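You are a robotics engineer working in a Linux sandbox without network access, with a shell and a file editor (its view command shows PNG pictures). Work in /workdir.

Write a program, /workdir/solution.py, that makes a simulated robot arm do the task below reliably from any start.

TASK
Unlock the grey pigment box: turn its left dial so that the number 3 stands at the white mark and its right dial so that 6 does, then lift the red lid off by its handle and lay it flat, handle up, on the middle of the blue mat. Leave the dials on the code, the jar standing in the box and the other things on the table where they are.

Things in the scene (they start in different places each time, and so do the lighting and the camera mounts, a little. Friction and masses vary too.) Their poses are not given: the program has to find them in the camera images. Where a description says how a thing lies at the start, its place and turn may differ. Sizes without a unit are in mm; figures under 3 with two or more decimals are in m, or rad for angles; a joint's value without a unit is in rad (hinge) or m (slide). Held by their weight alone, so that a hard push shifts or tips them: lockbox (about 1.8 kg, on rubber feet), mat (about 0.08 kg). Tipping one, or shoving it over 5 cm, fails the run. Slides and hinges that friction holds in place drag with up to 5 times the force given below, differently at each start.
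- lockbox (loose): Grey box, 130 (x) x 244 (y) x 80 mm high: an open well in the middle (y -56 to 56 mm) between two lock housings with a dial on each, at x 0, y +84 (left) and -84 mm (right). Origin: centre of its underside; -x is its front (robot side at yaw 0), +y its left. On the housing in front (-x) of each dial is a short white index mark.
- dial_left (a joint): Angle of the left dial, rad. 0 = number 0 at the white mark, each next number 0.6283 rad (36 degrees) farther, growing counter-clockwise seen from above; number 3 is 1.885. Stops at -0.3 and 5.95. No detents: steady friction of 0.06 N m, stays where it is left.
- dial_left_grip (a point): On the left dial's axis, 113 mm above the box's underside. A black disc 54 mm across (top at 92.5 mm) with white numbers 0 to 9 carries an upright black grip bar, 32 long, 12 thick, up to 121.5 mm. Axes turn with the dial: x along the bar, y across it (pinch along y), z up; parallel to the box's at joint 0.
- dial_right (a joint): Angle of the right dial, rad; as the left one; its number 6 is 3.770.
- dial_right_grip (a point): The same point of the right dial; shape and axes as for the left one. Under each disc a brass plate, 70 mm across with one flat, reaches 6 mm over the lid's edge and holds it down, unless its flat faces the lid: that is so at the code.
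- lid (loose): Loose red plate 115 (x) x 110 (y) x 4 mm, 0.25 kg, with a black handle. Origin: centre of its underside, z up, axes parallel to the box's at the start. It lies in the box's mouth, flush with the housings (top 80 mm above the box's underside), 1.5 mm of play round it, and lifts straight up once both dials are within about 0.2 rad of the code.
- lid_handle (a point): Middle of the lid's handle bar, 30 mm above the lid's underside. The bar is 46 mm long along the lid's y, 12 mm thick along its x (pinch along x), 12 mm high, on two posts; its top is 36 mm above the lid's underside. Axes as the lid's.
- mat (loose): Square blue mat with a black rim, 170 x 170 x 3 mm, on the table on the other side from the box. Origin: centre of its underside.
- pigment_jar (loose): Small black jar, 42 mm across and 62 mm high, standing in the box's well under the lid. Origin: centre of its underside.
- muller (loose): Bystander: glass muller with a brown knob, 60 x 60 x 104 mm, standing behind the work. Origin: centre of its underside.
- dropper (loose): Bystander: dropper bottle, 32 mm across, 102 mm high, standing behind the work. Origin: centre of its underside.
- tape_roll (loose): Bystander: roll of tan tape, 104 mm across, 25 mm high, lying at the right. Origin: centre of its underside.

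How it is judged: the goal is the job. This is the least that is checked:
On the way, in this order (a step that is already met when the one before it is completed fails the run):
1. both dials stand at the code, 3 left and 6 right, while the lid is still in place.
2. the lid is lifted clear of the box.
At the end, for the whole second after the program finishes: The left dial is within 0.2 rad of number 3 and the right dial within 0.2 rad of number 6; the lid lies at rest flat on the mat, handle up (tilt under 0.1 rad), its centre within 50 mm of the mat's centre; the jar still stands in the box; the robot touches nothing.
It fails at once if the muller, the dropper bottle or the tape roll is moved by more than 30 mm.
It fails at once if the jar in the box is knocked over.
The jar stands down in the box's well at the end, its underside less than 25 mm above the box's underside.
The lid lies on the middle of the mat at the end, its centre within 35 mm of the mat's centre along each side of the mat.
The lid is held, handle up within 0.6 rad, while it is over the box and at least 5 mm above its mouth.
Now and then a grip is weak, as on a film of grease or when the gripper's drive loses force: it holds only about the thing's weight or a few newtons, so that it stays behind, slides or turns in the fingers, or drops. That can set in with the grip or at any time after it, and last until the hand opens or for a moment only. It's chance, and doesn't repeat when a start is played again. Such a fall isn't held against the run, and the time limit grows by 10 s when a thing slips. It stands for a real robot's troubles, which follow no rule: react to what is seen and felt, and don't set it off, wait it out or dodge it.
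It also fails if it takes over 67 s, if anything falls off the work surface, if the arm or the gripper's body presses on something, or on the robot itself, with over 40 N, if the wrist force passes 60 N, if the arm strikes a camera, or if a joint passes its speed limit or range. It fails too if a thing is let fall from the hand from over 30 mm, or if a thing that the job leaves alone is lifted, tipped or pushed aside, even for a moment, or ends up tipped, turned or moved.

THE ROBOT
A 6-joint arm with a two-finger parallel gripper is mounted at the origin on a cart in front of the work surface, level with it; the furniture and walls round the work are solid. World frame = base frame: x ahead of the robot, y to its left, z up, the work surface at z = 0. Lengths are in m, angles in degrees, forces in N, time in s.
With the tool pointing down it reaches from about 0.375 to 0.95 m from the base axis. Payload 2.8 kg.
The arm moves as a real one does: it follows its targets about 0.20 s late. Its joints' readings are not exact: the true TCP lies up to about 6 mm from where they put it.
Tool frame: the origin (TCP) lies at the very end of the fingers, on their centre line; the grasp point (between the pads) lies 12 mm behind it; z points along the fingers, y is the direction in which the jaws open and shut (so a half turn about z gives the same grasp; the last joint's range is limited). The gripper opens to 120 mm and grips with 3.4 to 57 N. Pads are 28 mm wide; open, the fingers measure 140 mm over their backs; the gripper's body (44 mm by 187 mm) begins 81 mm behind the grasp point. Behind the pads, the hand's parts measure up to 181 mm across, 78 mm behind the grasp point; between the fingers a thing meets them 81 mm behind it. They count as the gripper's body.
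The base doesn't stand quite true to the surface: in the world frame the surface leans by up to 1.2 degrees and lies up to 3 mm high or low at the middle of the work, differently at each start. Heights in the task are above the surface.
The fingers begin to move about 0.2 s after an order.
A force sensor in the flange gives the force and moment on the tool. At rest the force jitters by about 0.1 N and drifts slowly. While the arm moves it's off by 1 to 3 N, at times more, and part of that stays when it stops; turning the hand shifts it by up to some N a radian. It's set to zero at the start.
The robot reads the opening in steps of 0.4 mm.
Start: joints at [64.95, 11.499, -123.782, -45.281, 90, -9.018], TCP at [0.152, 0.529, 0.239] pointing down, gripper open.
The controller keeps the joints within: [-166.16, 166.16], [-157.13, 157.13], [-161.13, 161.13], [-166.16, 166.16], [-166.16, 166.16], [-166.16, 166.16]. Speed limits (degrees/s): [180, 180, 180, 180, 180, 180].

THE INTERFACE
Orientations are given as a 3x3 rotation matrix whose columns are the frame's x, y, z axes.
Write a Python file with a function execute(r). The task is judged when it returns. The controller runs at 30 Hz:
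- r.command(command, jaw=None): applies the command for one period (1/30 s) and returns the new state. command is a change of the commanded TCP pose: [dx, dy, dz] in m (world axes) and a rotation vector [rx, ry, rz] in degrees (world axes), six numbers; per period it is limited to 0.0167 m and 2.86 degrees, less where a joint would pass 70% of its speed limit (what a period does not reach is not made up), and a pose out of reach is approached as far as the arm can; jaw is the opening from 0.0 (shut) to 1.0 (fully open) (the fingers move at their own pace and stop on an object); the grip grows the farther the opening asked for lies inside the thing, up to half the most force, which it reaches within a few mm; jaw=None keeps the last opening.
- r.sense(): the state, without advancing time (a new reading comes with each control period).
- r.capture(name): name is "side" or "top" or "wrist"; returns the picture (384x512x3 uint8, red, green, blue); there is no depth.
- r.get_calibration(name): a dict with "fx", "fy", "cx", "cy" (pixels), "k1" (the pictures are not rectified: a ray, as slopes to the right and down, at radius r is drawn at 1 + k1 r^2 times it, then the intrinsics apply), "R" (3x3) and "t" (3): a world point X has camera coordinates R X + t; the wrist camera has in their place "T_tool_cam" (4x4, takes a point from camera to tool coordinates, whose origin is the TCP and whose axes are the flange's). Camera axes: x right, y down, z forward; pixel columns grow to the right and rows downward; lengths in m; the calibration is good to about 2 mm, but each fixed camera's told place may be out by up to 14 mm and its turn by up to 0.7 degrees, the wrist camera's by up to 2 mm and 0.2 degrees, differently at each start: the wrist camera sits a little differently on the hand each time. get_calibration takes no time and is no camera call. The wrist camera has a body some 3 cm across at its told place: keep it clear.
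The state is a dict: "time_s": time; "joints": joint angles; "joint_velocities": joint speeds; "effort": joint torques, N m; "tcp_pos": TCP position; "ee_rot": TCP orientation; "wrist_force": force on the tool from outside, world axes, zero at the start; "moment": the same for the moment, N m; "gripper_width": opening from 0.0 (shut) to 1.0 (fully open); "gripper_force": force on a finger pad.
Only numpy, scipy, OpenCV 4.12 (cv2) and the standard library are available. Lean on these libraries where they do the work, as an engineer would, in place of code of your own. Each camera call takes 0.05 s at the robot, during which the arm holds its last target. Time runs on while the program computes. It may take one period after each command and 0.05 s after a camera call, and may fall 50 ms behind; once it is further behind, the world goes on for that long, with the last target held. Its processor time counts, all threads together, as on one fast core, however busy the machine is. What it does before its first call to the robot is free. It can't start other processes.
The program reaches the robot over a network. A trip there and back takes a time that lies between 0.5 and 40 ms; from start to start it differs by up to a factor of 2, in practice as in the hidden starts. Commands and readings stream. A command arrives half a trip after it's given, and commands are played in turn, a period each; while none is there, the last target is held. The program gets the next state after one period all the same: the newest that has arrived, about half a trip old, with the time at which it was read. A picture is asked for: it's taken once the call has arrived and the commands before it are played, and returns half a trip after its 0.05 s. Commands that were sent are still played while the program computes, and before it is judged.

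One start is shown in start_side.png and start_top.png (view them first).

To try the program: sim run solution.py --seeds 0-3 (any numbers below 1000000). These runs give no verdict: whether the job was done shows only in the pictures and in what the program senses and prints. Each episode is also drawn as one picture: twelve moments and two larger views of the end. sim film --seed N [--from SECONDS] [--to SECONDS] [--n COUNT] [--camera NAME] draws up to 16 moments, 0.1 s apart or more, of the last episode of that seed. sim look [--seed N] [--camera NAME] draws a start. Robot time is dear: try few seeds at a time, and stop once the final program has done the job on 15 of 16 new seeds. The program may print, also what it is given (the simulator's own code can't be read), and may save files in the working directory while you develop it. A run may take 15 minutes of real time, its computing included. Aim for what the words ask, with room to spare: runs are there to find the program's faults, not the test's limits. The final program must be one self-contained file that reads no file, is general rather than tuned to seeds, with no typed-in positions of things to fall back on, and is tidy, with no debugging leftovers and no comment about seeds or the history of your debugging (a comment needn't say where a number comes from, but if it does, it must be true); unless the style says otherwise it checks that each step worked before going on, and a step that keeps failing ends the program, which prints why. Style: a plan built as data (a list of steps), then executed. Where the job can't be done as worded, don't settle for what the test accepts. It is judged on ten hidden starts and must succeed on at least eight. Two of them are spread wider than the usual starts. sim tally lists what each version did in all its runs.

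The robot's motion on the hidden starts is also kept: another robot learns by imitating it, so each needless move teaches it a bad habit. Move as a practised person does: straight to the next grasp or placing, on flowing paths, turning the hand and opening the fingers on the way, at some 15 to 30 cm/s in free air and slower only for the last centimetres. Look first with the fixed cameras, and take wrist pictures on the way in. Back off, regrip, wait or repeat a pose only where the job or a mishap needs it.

View /workdir/start_side.png

View /workdir/start_top.png

```bash
cd /workdir; ls -la; sim --help; sim run --help; sim look --help; sim film --help; nproc; python3 -c "import cv2,scipy,sys;print(cv2.__version__,scipy.__version__,sys.version)"
```

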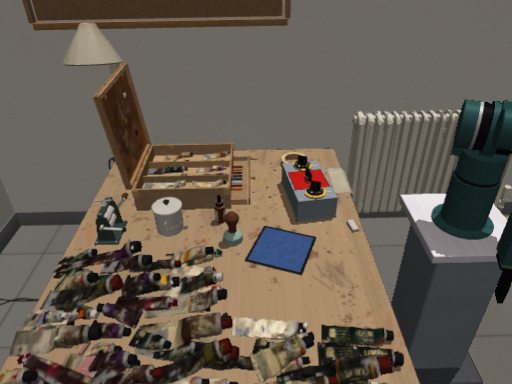

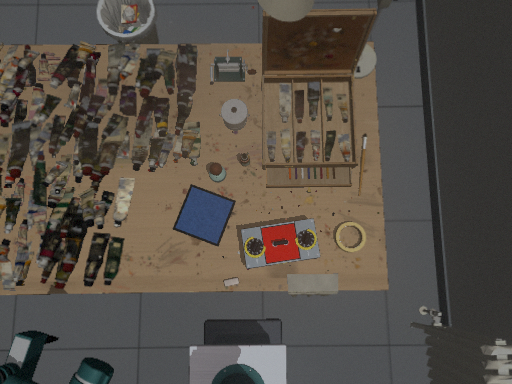

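```text
total 604
drwxr-xr-x  3 agent agent   4096 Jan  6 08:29 .
drwxr-xr-x 23 root  root    4096 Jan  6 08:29 ..
drwxr-xr-x  2 agent agent   4096 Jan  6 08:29 pics
-rw-r--r--  1 agent agent 287745 Jan  1  1970 start_side.png
-rw-r--r--  1 agent agent 314822 Jan  1  1970 start_top.png
usage: sim [-h] {run,look,film,tally} ...

positional arguments:
  {run,look,film,tally}

options:
  -h, --help            show this help message and exit
usage: sim run [-h] [--seeds SEEDS] [--film] program

positional arguments:
  program

options:
  -h, --help     show this help message and exit
  --seeds SEEDS
  --film
usage: sim look [-h] [--seed SEED] [--camera CAMERA]

options:
  -h, --help       show this help message and exit
  --seed SEED
  --camera CAMERA
usage: sim film [-h] [--seed SEED] [--from START] [--to STOP] [--n N]
                [--camera CAMERA]

options:
  -h, --help       show this help message and exit
  --seed SEED
  --from START
  --to STOP
  --n N
  --camera CAMERA
4
4.12.0 1.16.1 3.13.15 (main, Aug  5 2026, 12:25:43) [GCC 15.3.0]
```

```bash
cd /workdir; for s in 0 1 2 3 4 5; do sim look --seed $s --camera top; done; sim look --seed 0 --camera wrist; sim look --seed 0; ls pics; sim tally
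```

```text
picture: /workdir/pics/look_1.png
picture: /workdir/pics/look_2.png
picture: /workdir/pics/look_3.png
picture: /workdir/pics/look_4.png
picture: /workdir/pics/look_5.png
picture: /workdir/pics/look_6.png
picture: /workdir/pics/look_7.png
picture: /workdir/pics/look_8.png
look_1.png
look_2.png
look_3.png
look_4.png
look_5.png
look_6.png
look_7.png
look_8.png
no runs yet
```

```bash
cd /workdir; python3 -c "
import cv2,numpy as np
I=[cv2.imread(f'pics/look_{i}.png') for i in range(1,9)]
print([i.shape for i in I])
cv2.imwrite('m.png',np.vstack([np.hstack(I[0:3]),np.hstack(I[3:6])]))
"
```

View /workdir/m.png

View /workdir/pics/look_7.png

View /workdir/pics/look_8.png

```text
[(384, 512, 3), (384, 512, 3), (384, 512, 3), (384, 512, 3), (384, 512, 3), (384, 512, 3), (384, 512, 3), (384, 512, 3)]
```

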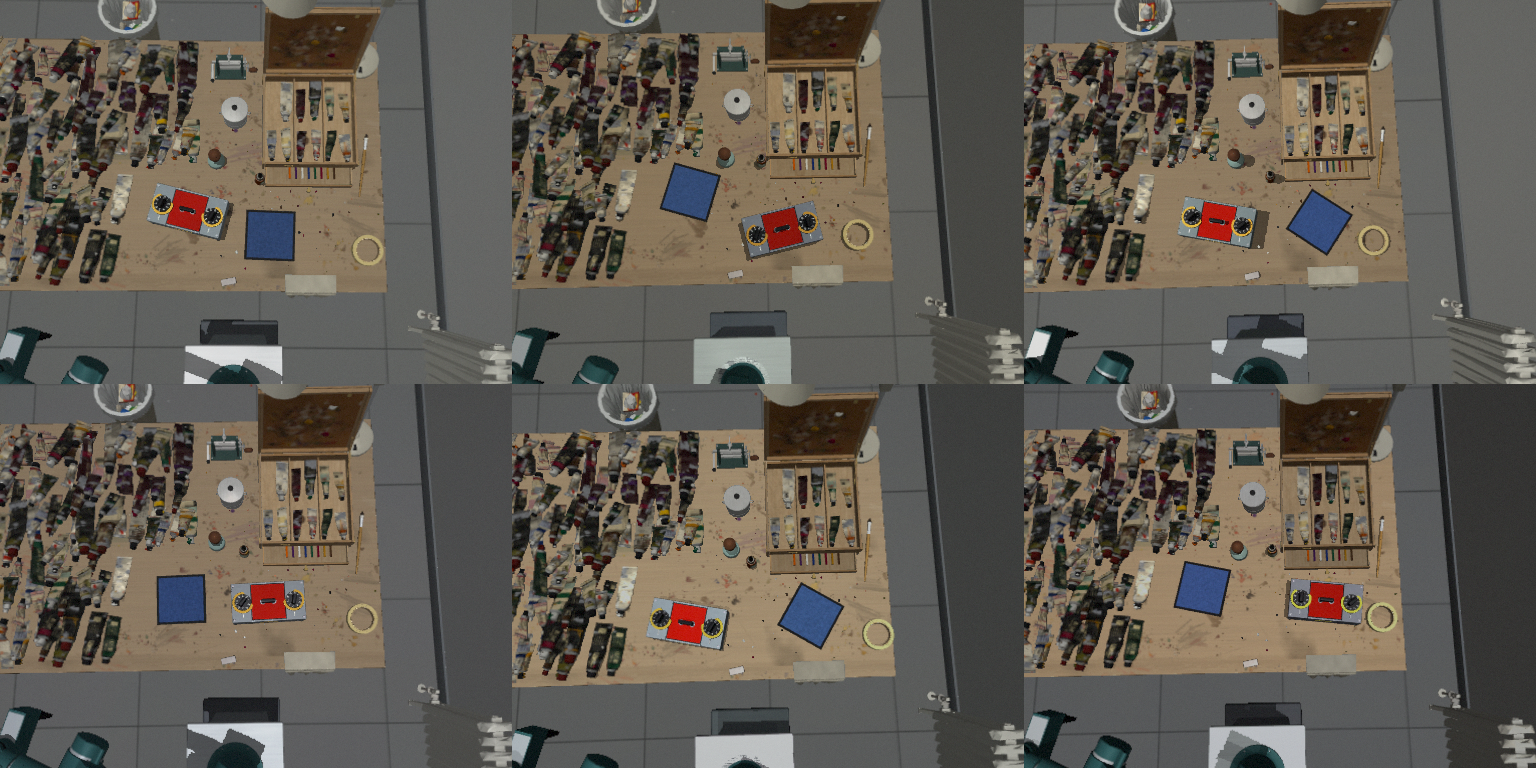

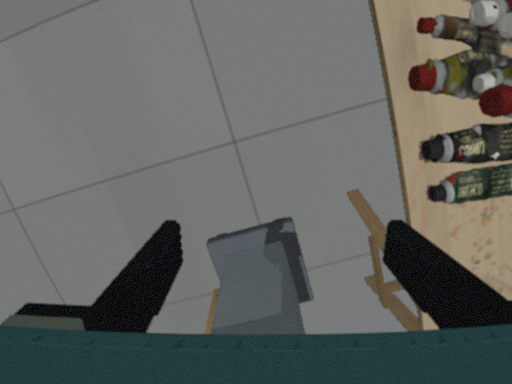

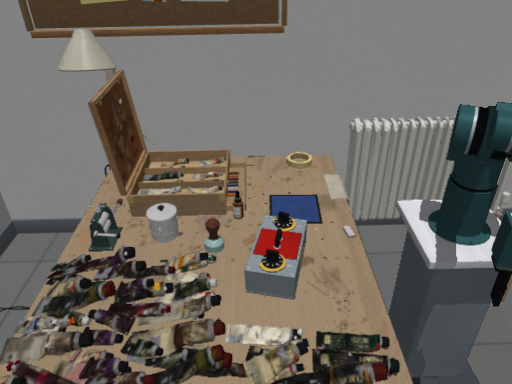

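```bash
cd /workdir; mkdir -p d; cat > p0.py <<'E'
import numpy as np, pickle
def execute(r):
    np.set_printoptions(precision=4,suppress=True)
    print(r.sense())
    for n in ['top','side','wrist']:
        print(n,r.get_calibration(n))
E
sim run p0.py --seeds 0
```

```text
seed 0: ran (1.3 s)
  peaks (forces smoothed over 0.04 s; joint_speed as a share of its limit): {'wrist_N': 0.25, 'joint_speed': 0.0}
  printed:
    {'time_s': 0.0, 'joints': array([  64.949 ,   11.513 , -124.1559,  -45.0156,   90.    ,   -9.0208]), 'joint_velocities': array([ 0.0806, -0.0187, -0.2923,  0.0324, -0.1956, -0.0253]), 'effort': array([ -0.025 , -41.6593,  15.2246,  -3.8072,   0.0043,   0.0021]), 'tcp_pos': array([0.15  , 0.5246, 0.2345]), 'ee_rot': array([[ 0.2761,  0.9611, -0.0048],
           [ 0.9611, -0.2762, -0.0103],
           [-0.0113, -0.0018, -0.9999]]), 'wrist_force': array([0., 0., 0.]), 'moment': array([-0.    , -0.0007,  0.0004]), 'gripper_force': 0.0, 'gripper_width': 0.9997834776815455}
    top {'fx': 459.64212845669914, 'fy': 459.64212845669914, 'cx': 253.5373606015778, 'cy': 190.52094544199667, 'k1': 0.03221284276133823, 'R': array([[-0.0031, -0.9999, -0.0096],
           [-0.9844,  0.0047, -0.1756],
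           [ 0.1757,  0.0089, -0.9844]]), 't': array([-0.0613,  0.6617,  1.49  ])}
    side {'fx': 411.9796123440831, 'fy': 411.9796123440831, 'cx': 257.9213314175864, 'cy': 188.25862167193452, 'k1': -0.004208316526933803, 'R': array([[-0.9998,  0.0177, -0.0045],
           [ 0.0135,  0.5469, -0.8371],
           [-0.0123, -0.837 , -0.5471]]), 't': array([0.6333, 0.1151, 1.3095])}
    wrist {'fx': 298.6154871046121, 'fy': 298.6154871046121, 'cx': 257.0422578242306, 'cy': 190.53313867801754, 'k1': -0.07689504623501306, 'T_tool_cam': array([[ 0.0001, -0.9633, -0.2686,  0.0754],
           [ 1.    ,  0.    ,  0.0005, -0.015 ],
           [-0.0005, -0.2686,  0.9633, -0.1639],
           [ 0.    ,  0.    ,  0.    ,  1.    ]])}
1 run
```

```bash
cd /workdir; cat > p1.py <<'E'
import numpy as np, pickle, cv2, time
from scipy.spatial.transform import Rotation as Rot
def Rt(psi):
    c,s=np.cos(psi),np.sin(psi); return np.array([[c,s,0],[s,-c,0],[0,0,-1.]])
def execute(r):
    np.set_printoptions(precision=4,suppress=True)
    s=r.sense(); cal={n:r.get_calibration(n) for n in ['top','side','wrist']}
    top=r.capture('top'); side=r.capture('side')
    t=top.astype(int); m=((t[...,0]>2.5*t[...,1])&(t[...,0]>2.5*t[...,2])&(t[...,0]>90)).astype(np.uint8)
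    m=cv2.morphologyEx(m,cv2.MORPH_CLOSE,np.ones((3,3)))
    n,l,st,ce=cv2.connectedComponentsWithStats(m); k=1+np.argmax(st[1:,4]); u=ce[k]
    c=cal['top']; d=c['R'].T@np.array([(u[0]-c['cx'])/c['fx'],(u[1]-c['cy'])/c['fy'],1]); o=-c['R'].T@c['t']
    P=o+d*(0.08-o[2])/d[2]; print(P)
    p=s['tcp_pos'].copy(); R=s['ee_rot'].copy(); log=[]; shots=[]
    def go(p1,psi,T,jaw=None):
        nonlocal p,R
        p0=p.copy(); R0=R.copy(); rv=Rot.from_matrix(Rt(psi)@R0.T).as_rotvec(); n=int(T*30); a0=0
        for i in range(1,n+1):
            x=i/n; a=x**3*(10-15*x+6*x*x)
            s=r.command(np.r_[(p1-p0)*(a-a0),np.degrees(rv)*(a-a0)],jaw); a0=a
            log.append((p0+(p1-p0)*a,s))
        p=p1; R=Rt(psi)
        for i in range(15): log.append((p,r.command(np.zeros(6))))
        s0=r.sense(); im=r.capture('wrist'); shots.append((im,s0,r.sense()))
        print(p1,s0['tcp_pos'],s0['joints'],s0['wrist_force'],s0['gripper_width'])
    go(P+[0,0.0,0.16],0,3,0.4)
    go(P+[0,0.084,0.12],0,1.2)
    go(P+[0,0.084,0.07],0,1.0)
    go(P+[0,0.084,0.07],1.5,1.6)
    go(P+[0,-0.084,0.07],-1.0,2.6)
    go(P+[0,0,0.07],0,1.5,0.0)
    pickle.dump((cal,top,side,shots,log),open(f'd/p1_{int(abs(P[1])*1e4)}.pk','wb'))
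E
sim run p1.py --seeds 0-1; ls d
```

```text
seed 0: ran (15.71 s)
  peaks (forces smoothed over 0.04 s; joint_speed as a share of its limit): {'wrist_N': 0.9, 'joint_speed': 0.48}
  printed:
    [0.5935 0.1553 0.08  ]
    [0.5935 0.1553 0.24  ] [0.5953 0.1594 0.244 ] [   7.0167   18.4223 -113.3477  -42.3978   89.8221    7.0072] [ 2.617  -3.561   0.0266] 0.3986675549633577
    [0.5935 0.2393 0.2   ] [0.5955 0.243  0.2042] [  14.6033   25.3999 -110.8517  -46.8634   89.7094   14.62  ] [ 3.6527 -4.2564  0.4645] 0.3986675549633577
    [0.5935 0.2393 0.15  ] [0.5955 0.2432 0.1543] [  14.6209   31.0286 -112.5798  -54.2323   89.7103   14.6206] [ 3.1342 -3.3209  0.579 ] 0.3986675549633577
    [0.5935 0.2393 0.15  ] [0.5936 0.2433 0.1523] [  14.3639   31.0428 -112.6506  -53.8724   90.5261  -67.3037] [-1.5862 -0.2712 -0.0831] 0.3986675549633577
    [0.5935 0.0713 0.15  ] [0.5954 0.0755 0.154 ] [  -0.8167   27.2814 -119.7352  -57.3111   89.4511   51.9422] [ 2.2909 -7.6253 -0.4289] 0.3986675549633577
    [0.5935 0.1553 0.15  ] [0.5954 0.1589 0.1543] [   6.9617   28.6558 -117.3411  -56.683    89.8379    2.4863] [ 3.5283 -4.0181  0.2905] 0.003114590273151232
seed 1: ran (15.68 s)
  peaks (forces smoothed over 0.04 s; joint_speed as a share of its limit): {'wrist_N': 0.93, 'joint_speed': 0.48}
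  printed:
    [ 0.4903 -0.1179  0.08  ]
    [ 0.4903 -0.1179  0.24  ] [ 0.4923 -0.1137  0.2442] [ -22.9055    5.2941 -130.7177  -46.6862   90.1535  -22.9113] [-3.5151  1.3756 -0.0804] 0.3986675549633577
    [ 0.4903 -0.0339  0.2   ] [ 0.4924 -0.0299  0.2042] [ -13.5736    9.6032 -135.1613  -55.439    90.0618  -13.5527] [-3.6661  0.4829  0.5943] 0.3986675549633577
    [ 0.4903 -0.0339  0.15  ] [ 0.4924 -0.0298  0.1543] [ -13.5584   18.1893 -137.4949  -66.3694   90.0486  -13.5506] [-3.2709  1.0763  0.3914] 0.3986675549633577
    [ 0.4903 -0.0339  0.15  ] [ 0.4913 -0.0293  0.1524] [ -13.808    18.17   -137.1668  -65.202    90.6172  -95.4726] [ 0.2028  0.3345 -0.2196] 0.3986675549633577
    [ 0.4903 -0.2019  0.15  ] [ 0.4924 -0.1977  0.1542] [ -31.0822   21.3445 -131.4492  -63.3737   89.6814   21.6827] [-4.7163  3.0289  0.3169] 0.3986675549633577
    [ 0.4903 -0.1179  0.15  ] [ 0.4922 -0.1142  0.1539] [ -22.9675   19.2391 -135.5495  -65.3744   90.1769  -27.4355] [-3.6497  0.2461  0.0858] 0.003114590273151232
seed 0 drawn, picture: /workdir/pics/film_3_0.png
seed 1 drawn, picture: /workdir/pics/film_3_1.png
2 run
p1_1178.pk
p1_1552.pk
```

```bash
cd /workdir; python3 -c "
import cv2,numpy as np,pickle
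np.set_printoptions(precision=4,suppress=True,linewidth=200)
for k,f in enumerate(['d/p1_1552.pk','d/p1_1178.pk']):
  cal,top,side,shots,log=pickle.load(open(f,'rb'))
  I=[s[0][...,::-1] for s in shots]
  cv2.imwrite(f'm{k}.png',np.vstack([np.hstack(I[0:3]),np.hstack(I[3:6])]))
  for p,s in log[:130:4]: print(round(s['time_s'],3),p,(s['tcp_pos']-p)*1e3,s['joints'],s['wrist_force'],s['moment'],round(s['gripper_width'],3))
"
```

View /workdir/m0.png

View /workdir/m1.png

```text
0.15 [0.15   0.5246 0.2345] [-0.0224  0.0247  0.0195] [  64.9517   11.5121 -124.1554  -45.0176   89.9994   -9.0178] [-0.1591  0.1079 -0.0447] [0.0155 0.0051 0.0033] 1.0
0.283 [0.1507 0.524  0.2345] [-0.7066  0.6554  0.0884] [  64.9527   11.5083 -124.1517  -45.0212   90.0008   -9.0195] [-0.3697 -0.8732 -0.0195] [-0.0232  0.0073  0.0037] 1.0
0.417 [0.1538 0.5214 0.2345] [-3.7722  3.1767  0.2142] [  64.9481   11.4825 -124.159   -45.0153   89.9984   -9.0191] [-0.6623 -0.6808 -0.2986] [-0.0252  0.002   0.0034] 0.869
0.55 [0.1606 0.5157 0.2346] [-8.803   8.647   1.6714] [  64.7597   11.3197 -124.1574  -45.0151   90.0072   -9.0169] [-0.8063  0.1528 -0.8258] [0.001  0.0328 0.0076] 0.567
0.683 [0.1721 0.5062 0.2347] [-12.8531  17.0649   4.9949] [  64.0044   10.9936 -124.2301  -45.2958   90.0051   -8.7979] [-1.5656  1.4529  0.3148] [0.0756 0.0228 0.0043] 0.411
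0.817 [0.1885 0.4926 0.235 ] [-19.7766  22.1236   4.0362] [  62.6876   10.457  -125.0302  -45.4757   90.0105   -8.4839] [-1.4636  0.7248  0.4222] [ 0.0321  0.0436 -0.0109] 0.402
0.95 [0.2099 0.4748 0.2352] [-26.7569  28.1758   3.9417] [  60.7184    9.6702 -126.0421  -45.7523   90.0112   -8.0621] [-0.908  -0.1134 -0.3361] [0.0228 0.0311 0.005 ] 0.399
1.083 [0.2359 0.4531 0.2355] [-33.7485  34.1651   3.8651] [  58.0514    8.7094 -127.2185  -45.9944   90.0114   -7.5654] [-0.4706  1.2555  0.1276] [ 0.0165  0.0267 -0.0027] 0.399
1.217 [0.266  0.428  0.2359] [-40.1542  39.7814   3.9153] [  54.6641    7.6718 -128.4395  -46.2247   90.011    -7.0169] [ 1.4322  0.7426 -0.9417] [ 0.0138 -0.0209 -0.0007] 0.399
1.35 [0.2994 0.4002 0.2363] [-45.4999  44.5409   3.9674] [  50.5809    6.7037 -129.543   -46.4128   90.0106   -6.4447] [ 0.1408  0.6943 -1.4527] [ 0.0034 -0.0013 -0.0131] 0.399
1.483 [0.335  0.3706 0.2368] [-49.5042  48.1714   4.0033] [  45.913     5.9735 -130.3423  -46.5385   90.0071   -5.8568] [1.2025 0.1346 0.2706] [-0.0199 -0.0198 -0.0113] 0.399
1.617 [0.3718 0.3399 0.2372] [-51.9771  50.5023   4.0208] [  40.8401    5.6429 -130.6672  -46.5912   90.0063   -5.2122] [1.4041 0.1302 0.9303] [-0.0151 -0.0489 -0.0143] 0.399
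1.75 [0.4085 0.3093 0.2377] [-54.243   50.0562   3.5745] [  35.5857    5.6404 -130.668   -46.5902   89.9682   -4.4566] [ 1.6897  0.4452 -1.1273] [-0.0143 -0.0429 -0.0135] 0.399
1.883 [0.4441 0.2797 0.2381] [-54.2742  49.0619   4.931 ] [  30.4221    6.0606 -129.9856  -46.5964   89.9582   -3.5212] [ 2.9238 -1.6854 -0.2775] [-0.0628 -0.0709 -0.0239] 0.399
2.017 [0.4775 0.2519 0.2386] [-50.8736  47.6007   6.1059] [  25.5639    7.2455 -128.4757  -46.5927   89.9633   -2.3743] [ 2.57   -1.5425  0.1803] [-0.0615 -0.0638 -0.0167] 0.399
2.15 [0.5076 0.2268 0.2389] [-46.2863  44.2753   6.6771] [  21.1834    8.8106 -126.4782  -46.3274   89.961    -1.0241] [ 2.1633 -1.1314 -0.3472] [-0.0679 -0.0733 -0.0201] 0.399
2.283 [0.5337 0.2051 0.2393] [-40.9279  39.4777   6.6384] [  17.3998   10.5776 -124.1824  -45.8143   89.9582    0.4651] [ 4.4465 -0.9     0.3167] [-0.0711 -0.1233 -0.0395] 0.399
2.417 [0.5551 0.1873 0.2395] [-34.43    33.648    6.6307] [  14.2593   12.3693 -121.7814  -45.2235   89.9237    1.992 ] [ 3.7219 -2.7583  0.0734] [-0.109  -0.1077 -0.0378] 0.399
2.55 [0.5715 0.1736 0.2397] [-27.323   27.3564   6.5734] [  11.7584   14.033  -119.4917  -44.6028   89.9209    3.4397] [ 3.7404 -3.5202 -0.0184] [-0.1451 -0.1196 -0.0525] 0.399
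2.683 [0.5829 0.1641 0.2399] [-19.405   21.004    5.7171] [   9.8832   15.6203 -117.2891  -43.8106   89.8676    4.7105] [ 3.3208 -4.1653 -0.8401] [-0.1701 -0.1197 -0.0519] 0.399
2.817 [0.5897 0.1584 0.24  ] [-11.9537  15.2165   4.6018] [   8.5717   16.8981 -115.5578  -43.1997   89.8497    5.7015] [ 3.9093 -3.581   0.3273] [-0.1282 -0.1217 -0.0328] 0.399
2.95 [0.5928 0.1559 0.24  ] [-5.756  10.2508  4.0673] [   7.7385   17.7243 -114.4009  -42.7921   89.837     6.3831] [ 3.8621 -3.654   0.6846] [-0.1366 -0.1243 -0.044 ] 0.399
3.083 [0.5935 0.1553 0.24  ] [-1.2923  6.6229  3.9537] [   7.2832   18.1692 -113.7489  -42.5591   89.8306    6.7716] [ 4.2064 -3.5441 -0.1532] [-0.1303 -0.1286 -0.0486] 0.399
3.217 [0.5935 0.1553 0.24  ] [0.8102 4.9526 3.966 ] [   7.1023   18.3481 -113.4742  -42.4529   89.8297    6.9387] [ 3.5644 -4.1654  0.3951] [-0.1345 -0.1125 -0.0479] 0.399
3.35 [0.5935 0.1553 0.24  ] [1.471  4.4268 4.0273] [   7.0468   18.3985 -113.3868  -42.4157   89.8267    6.9913] [ 3.1853 -3.9578  0.5313] [-0.1394 -0.096  -0.0426] 0.399
3.483 [0.5935 0.1553 0.24  ] [1.6869 4.2379 4.0464] [   7.0275   18.4146 -113.3589  -42.4038   89.8247    7.0064] [ 2.7453 -3.633   0.3857] [-0.1211 -0.0777 -0.0289] 0.399
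3.617 [0.5935 0.1553 0.24  ] [1.7762 4.1225 4.037 ] [   7.0167   18.4223 -113.3477  -42.3978   89.8221    7.0072] [ 2.617  -3.561   0.0266] [-0.1274 -0.0774 -0.0391] 0.399
3.817 [0.5935 0.1562 0.2395] [1.8454 3.0996 4.5035] [   7.0115   18.4277 -113.3399  -42.3971   89.8204    7.0071] [ 3.012  -3.4928  0.0126] [-0.1379 -0.0748 -0.0443] 0.399
3.95 [0.5935 0.1617 0.2369] [ 1.9225 -2.3463  6.7672] [   7.0113   18.4718 -113.3247  -42.4006   89.8198    7.0805] [ 2.6793 -3.5321  0.068 ] [-0.1289 -0.0626 -0.0351] 0.399
4.083 [0.5935 0.1729 0.2316] [  1.8645 -12.8146   9.6377] [   7.0912   18.7576 -113.2566  -42.4035   89.7942    7.4406] [ 3.9839 -5.2502  0.2869] [-0.2118 -0.129  -0.0494] 0.399
4.217 [0.5935 0.1886 0.2241] [  1.3604 -19.0852  12.5582] [   7.966    19.4456 -113.1196  -42.8749   89.8104    8.2388] [ 4.6244 -5.1243  0.7625] [-0.1863 -0.1379 -0.0588] 0.399
4.35 [0.5935 0.206  0.2159] [  1.779  -21.6099  15.0652] [   9.3321   20.5214 -112.8082  -43.792    89.7956    9.4637] [ 3.6807 -5.4894 -0.8541] [-0.1755 -0.0971 -0.055 ] 0.399
4.483 [0.5935 0.2216 0.2084] [  1.7049 -20.2386  14.8116] [  10.8901   21.8705 -112.3751  -44.7369   89.7847   10.9201] [ 3.2    -3.3889  0.1378] [-0.1166 -0.0978 -0.0362] 0.399
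0.15 [0.1499 0.5246 0.2344] [-0.0017  0.0261  0.0365] [  64.9571   11.5117 -124.1622  -45.0158   90.0036   -9.018 ] [-0.1932  0.1932 -0.0025] [ 0.001  -0.0031  0.0007] 1.0
0.283 [0.1504 0.5236 0.2344] [-0.5157  1.08    0.105 ] [  64.9576   11.5079 -124.1584  -45.0192   90.0039   -9.0191] [-0.0715  0.4271 -0.014 ] [-0.0045  0.01   -0.0024] 1.0
0.417 [0.1528 0.5191 0.2344] [-2.8651  5.6463  0.7363] [  64.9579   11.4329 -124.1616  -45.0164   90.0051   -9.0186] [-0.2319  1.3251 -0.0799] [0.0195 0.003  0.0217] 0.869
0.55 [0.1581 0.5092 0.2345] [-6.0111 15.3521  3.4147] [  64.7444   11.1252 -124.2127  -45.0966   90.0092   -9.0192] [0.1421 1.1385 0.5432] [ 0.0427  0.003  -0.0027] 0.567
0.683 [0.1668 0.4926 0.2347] [-9.9248 24.7807  3.9402] [  63.9479   10.3907 -125.1423  -45.4493   90.0095   -8.86  ] [-0.1617  1.3661 -0.7433] [0.0115 0.0156 0.0065] 0.411
0.817 [0.1794 0.4688 0.2349] [-14.7666  34.8787   3.8424] [  62.5288    9.0953 -126.8083  -45.8693   90.0133   -8.6439] [-0.2815  2.3413 -0.5447] [0.0295 0.0248 0.0141] 0.402
0.95 [0.1958 0.4379 0.2352] [-19.9386  45.5088   3.9264] [  60.3476    7.1507 -129.1587  -46.3193   90.0127   -8.447 ] [-0.3847  1.2712  0.0827] [0.0356 0.0266 0.0157] 0.399
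1.083 [0.2158 0.4001 0.2355] [-25.1351  56.0331   4.1281] [  57.2617    4.566  -132.0967  -46.7203   90.0147   -8.3835] [-1.2326  0.8807  0.8758] [0.0335 0.0281 0.0026] 0.399
1.217 [0.2389 0.3565 0.2359] [-29.7731  65.5759   4.3371] [  53.0846    1.4051 -135.4404  -46.958    90.0122   -8.4097] [-0.8046  0.926   0.1952] [0.0404 0.0178 0.0039] 0.399
1.35 [0.2645 0.3082 0.2363] [-33.3573  73.7799   4.7947] [  47.6736   -2.1778 -138.8964  -46.9726   90.0112   -9.1948] [-1.3178  0.516   0.3045] [0.0195 0.0326 0.0256] 0.399
1.483 [0.2919 0.2566 0.2367] [-34.719   80.979    6.4767] [  40.9717   -5.8806 -142.0926  -46.973    90.0106  -10.6472] [-0.7127  0.6602  1.0461] [0.0196 0.0234 0.0177] 0.399
1.617 [0.3201 0.2034 0.2372] [-35.9016  84.7889   6.808 ] [  33.0898   -9.2332 -144.6816  -46.3769   90.0061  -12.8201] [-2.5434  2.3134 -1.0158] [0.0019 0.039  0.0248] 0.399
1.75 [0.3483 0.1501 0.2377] [-36.0676  86.0398   6.9093] [  24.3726  -11.6508 -146.3661  -45.7668   90.0033  -15.5327] [-2.4366  0.5333 -0.7339] [-0.0015  0.0383  0.0104] 0.399
1.883 [0.3756 0.0985 0.2381] [-35.1799  84.6758   6.9281] [  15.3971  -12.6261 -146.9867  -45.5078   89.9991  -18.3863] [-2.6398  0.9748  1.7713] [-0.0122  0.0139  0.0023] 0.399
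2.017 [0.4012 0.0502 0.2385] [-37.0491  80.3523   5.5747] [   6.8401  -12.3965 -146.9152  -45.5063   90.0051  -20.9199] [-3.5035  0.4815 -0.6098] [0.0077 0.0844 0.0189] 0.399
2.15 [0.4244 0.0066 0.2389] [-36.4407  74.3025   4.2296] [  -0.7863  -10.5134 -145.5743  -45.7038   89.9927  -22.7855] [-2.2899  1.7701 -0.6204] [-0.0129  0.0244  0.009 ] 0.399
2.283 [ 0.4444 -0.0312  0.2392] [-32.4764  66.3318   4.7236] [  -7.1532   -7.759  -143.3806  -46.3098   89.9906  -23.8663] [-2.1016  0.6734  0.9594] [-0.0305  0.0303  0.001 ] 0.399
2.417 [ 0.4608 -0.0621  0.2395] [-27.9443  56.6391   4.8719] [ -12.2129   -4.7416 -140.8012  -46.742    89.9902  -24.2539] [-3.0555 -1.2113  1.3006] [-0.0235  0.0076 -0.0094] 0.399
2.55 [ 0.4734 -0.0859  0.2397] [-22.8553  45.8751   4.9208] [ -16.0617   -1.8961 -138.1635  -46.9433   89.9893  -24.2651] [-3.0643  0.5841 -0.3645] [-0.021   0.0136  0.0081] 0.399
2.683 [ 0.4821 -0.1024  0.2399] [-17.4669  34.7834   4.9602] [ -18.8604    0.5116 -135.7689  -46.9649   89.9887  -24.0274] [-3.4164 -0.5586  0.6489] [-0.025   0.0256  0.0014] 0.399
2.817 [ 0.4874 -0.1124  0.24  ] [-10.7733  23.8256   5.3062] [ -20.7631    2.5008 -133.6792  -46.968    89.9889  -23.6098] [-4.1561 -0.3915  0.6746] [-0.0478  0.0364 -0.0029] 0.399
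2.95 [ 0.4898 -0.1168  0.24  ] [-4.3324 14.7239  5.1334] [ -21.9305    3.9888 -132.1304  -46.9666   90.0817  -23.2661] [-4.5556  0.0392  0.474 ] [-0.0275  0.0132 -0.0205] 0.399
3.083 [ 0.4903 -0.1178  0.24  ] [-0.0805  8.1951  4.9604] [ -22.55      4.8131 -131.2681  -46.9649   90.1185  -23.048 ] [-4.1524  0.3228 -0.2147] [-0.0073  0.0233 -0.0068] 0.399
3.217 [ 0.4903 -0.1179  0.24  ] [1.7119 5.2197 4.7746] [ -22.7964    5.1462 -130.8932  -46.8778   90.1359  -22.9519] [-3.4051  0.7845  0.4299] [-0.0032  0.0321 -0.0131] 0.399
3.35 [ 0.4903 -0.1179  0.24  ] [1.9164 4.5193 4.3524] [ -22.8685    5.2514 -130.7812  -46.763    90.1501  -22.9226] [-4.299   0.3574  0.2818] [-0.0012  0.0315 -0.0046] 0.399
3.483 [ 0.4903 -0.1179  0.24  ] [2.0115 4.2702 4.2833] [ -22.8924    5.281  -130.7348  -46.7111   90.1538  -22.914 ] [-3.8899  1.1909  0.4003] [ 0.0083  0.0457 -0.0037] 0.399
3.617 [ 0.4903 -0.1179  0.24  ] [2.0101 4.1465 4.2185] [ -22.9055    5.2941 -130.7177  -46.6862   90.1535  -22.9113] [-3.5151  1.3756 -0.0804] [0.0063 0.0394 0.0012] 0.399
3.808 [ 0.4903 -0.1169  0.2395] [1.9876 3.1178 4.6008] [ -22.914     5.3042 -130.7079  -46.6665   90.156   -22.91  ] [-4.0961  1.4804 -0.46  ] [0.0135 0.0501 0.0044] 0.399
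3.942 [ 0.4903 -0.1114  0.2369] [ 1.9697 -2.3106  7.0038] [ -22.9118    5.3278 -130.7067  -46.6674   90.1543  -22.8286] [-3.6117  1.2755  0.078 ] [0.0073 0.0332 0.0009] 0.399
4.075 [ 0.4903 -0.1002  0.2316] [  2.1867 -12.2475  11.3162] [ -22.7595    5.4594 -130.7016  -46.689    90.139   -22.4171] [-4.1234  0.9759 -0.8602] [-0.0286  0.0717  0.0088] 0.399
4.208 [ 0.4903 -0.0845  0.2241] [  3.5065 -18.9657  15.6749] [ -21.751     5.7756 -131.2307  -47.7758   90.1514  -21.4842] [-3.1747 -0.4148 -0.268 ] [-0.0197  0.0399 -0.0092] 0.399
4.342 [ 0.4903 -0.0672  0.2159] [  2.5955 -21.3034  16.1968] [ -20.1661    6.3596 -132.2312  -49.2372   90.1526  -20.0296] [-4.0151  0.0765  0.0631] [-0.0039  0.0533 -0.0108] 0.399
4.475 [ 0.4903 -0.0515  0.2084] [  2.4775 -19.9239  15.5953] [ -18.2943    7.1508 -133.1958  -50.9803   90.1564  -18.2577] [-3.8105 -0.1972  0.4115] [-0.0073  0.0331 -0.0273] 0.399
```

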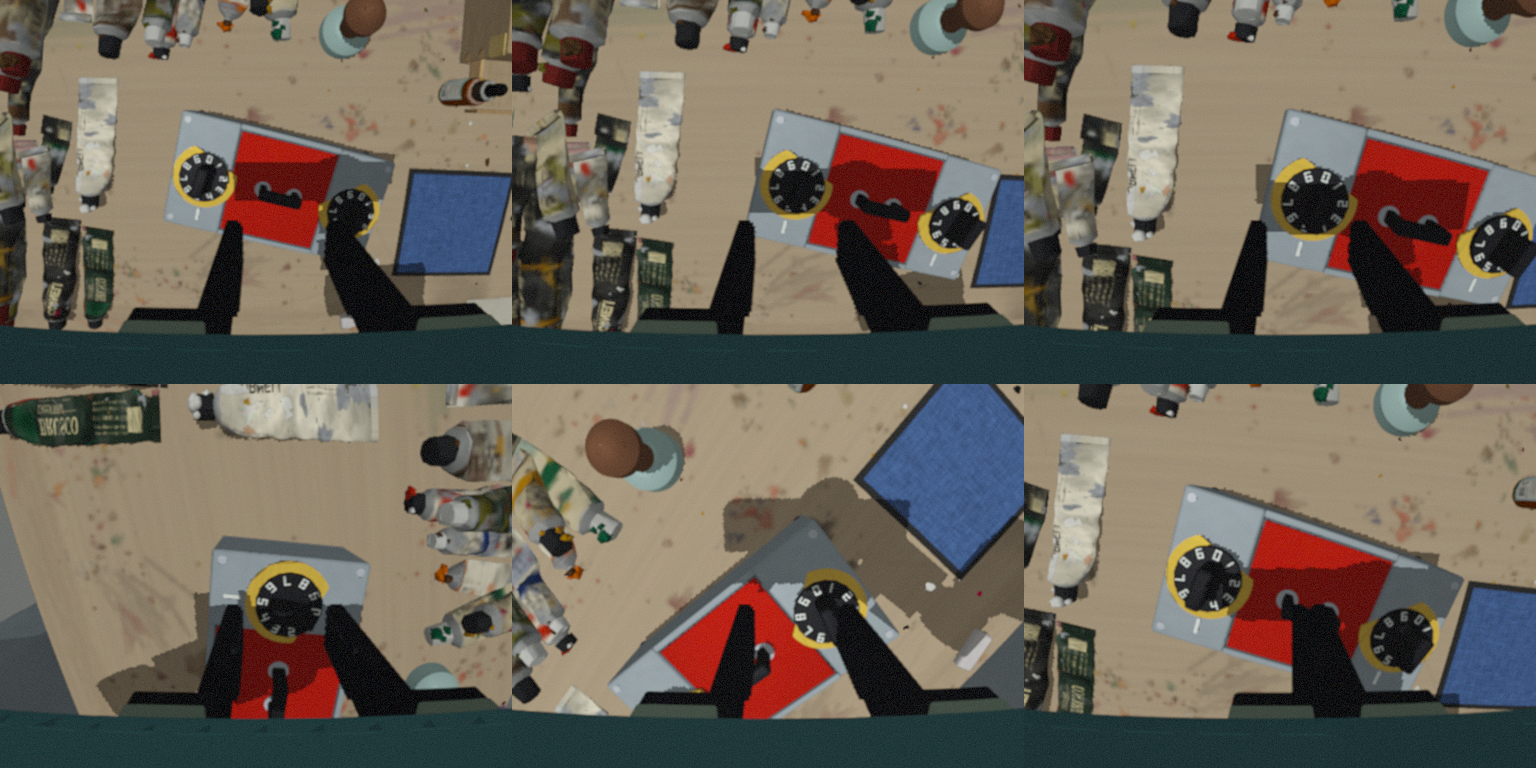

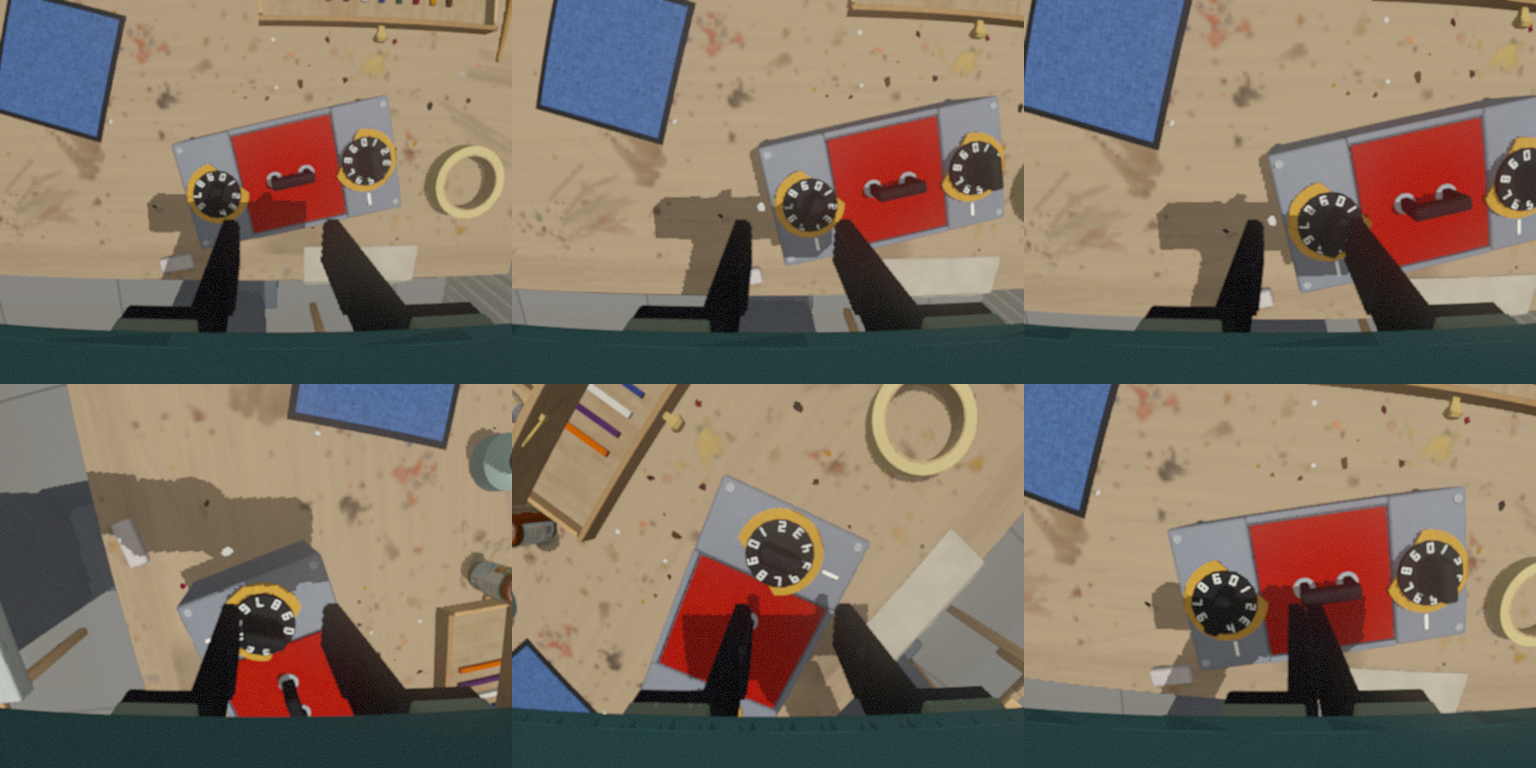

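```bash
cd /workdir; for s in $(seq 6 29); do sim look --seed $s --camera top; done > looks.txt; python3 -c "
import cv2,numpy as np,pickle
fs=[f'pics/look_{i}.png' for i in range(1,7)]+[l.split()[-1] for l in open('looks.txt')]
C=[]
for f in fs:
  im=cv2.imread(f);t=im[...,::-1].astype(int)
  m=((t[...,0]>2.5*t[...,1])&(t[...,0]>2.5*t[...,2])&(t[...,0]>70)).astype(np.uint8)
  m=cv2.morphologyEx(m,cv2.MORPH_CLOSE,np.ones((3,3)))
  n,l,st,ce=cv2.connectedComponentsWithStats(m); k=1+np.argmax(st[1:,4]); u=ce[k].astype(int)
  print(u,st[k,4],end='; ')
  C.append(cv2.resize(im[u[1]-30:u[1]+30,u[0]-48:u[0]+48],None,fx=4,fy=4,interpolation=cv2.INTER_CUBIC))
cv2.imwrite('m.png',np.vstack([np.hstack(C[i:i+5]) for i in range(0,30,5)]))
a=pickle.load(open('d/p1_1552.pk','rb'))[3];b=pickle.load(open('d/p1_1178.pk','rb'))[3]
Z=[a[2][0][110:290,200:460],a[3][0][130:310,160:420],b[4][0][90:270,150:410],b[5][0][110:290,140:400]]
Z=[cv2.resize(z[...,::-1],None,fx=3.5,fy=3.5,interpolation=cv2.INTER_CUBIC) for z in Z]
cv2.imwrite('m0.png',np.vstack([np.hstack(Z[:2]),np.hstack(Z[2:])]))
"
```

View /workdir/m.png

View /workdir/m0.png

```text
[187 209] 1062; [269 228] 1088; [192 221] 1048; [267 217] 1056; [174 238] 1119; [301 216] 1006; [255 209] 1015; [280 240] 1105; [179 228] 1074; [299 228] 1042; [206 233] 1051; [277 257] 1122; [171 190] 1007; [256 235] 1074; [274 230] 1081; [172 213] 1059; [301 212] 1022; [204 215] 1088; [289 237] 1053; [301 236] 1055; [270 214] 1024; [182 219] 1025; [244 218] 1027; [157 220] 1051; [252 237] 1088; [222 213] 1025; [171 219] 1020; [283 215] 1013; [197 197] 1037; [206 242] 1080;
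```

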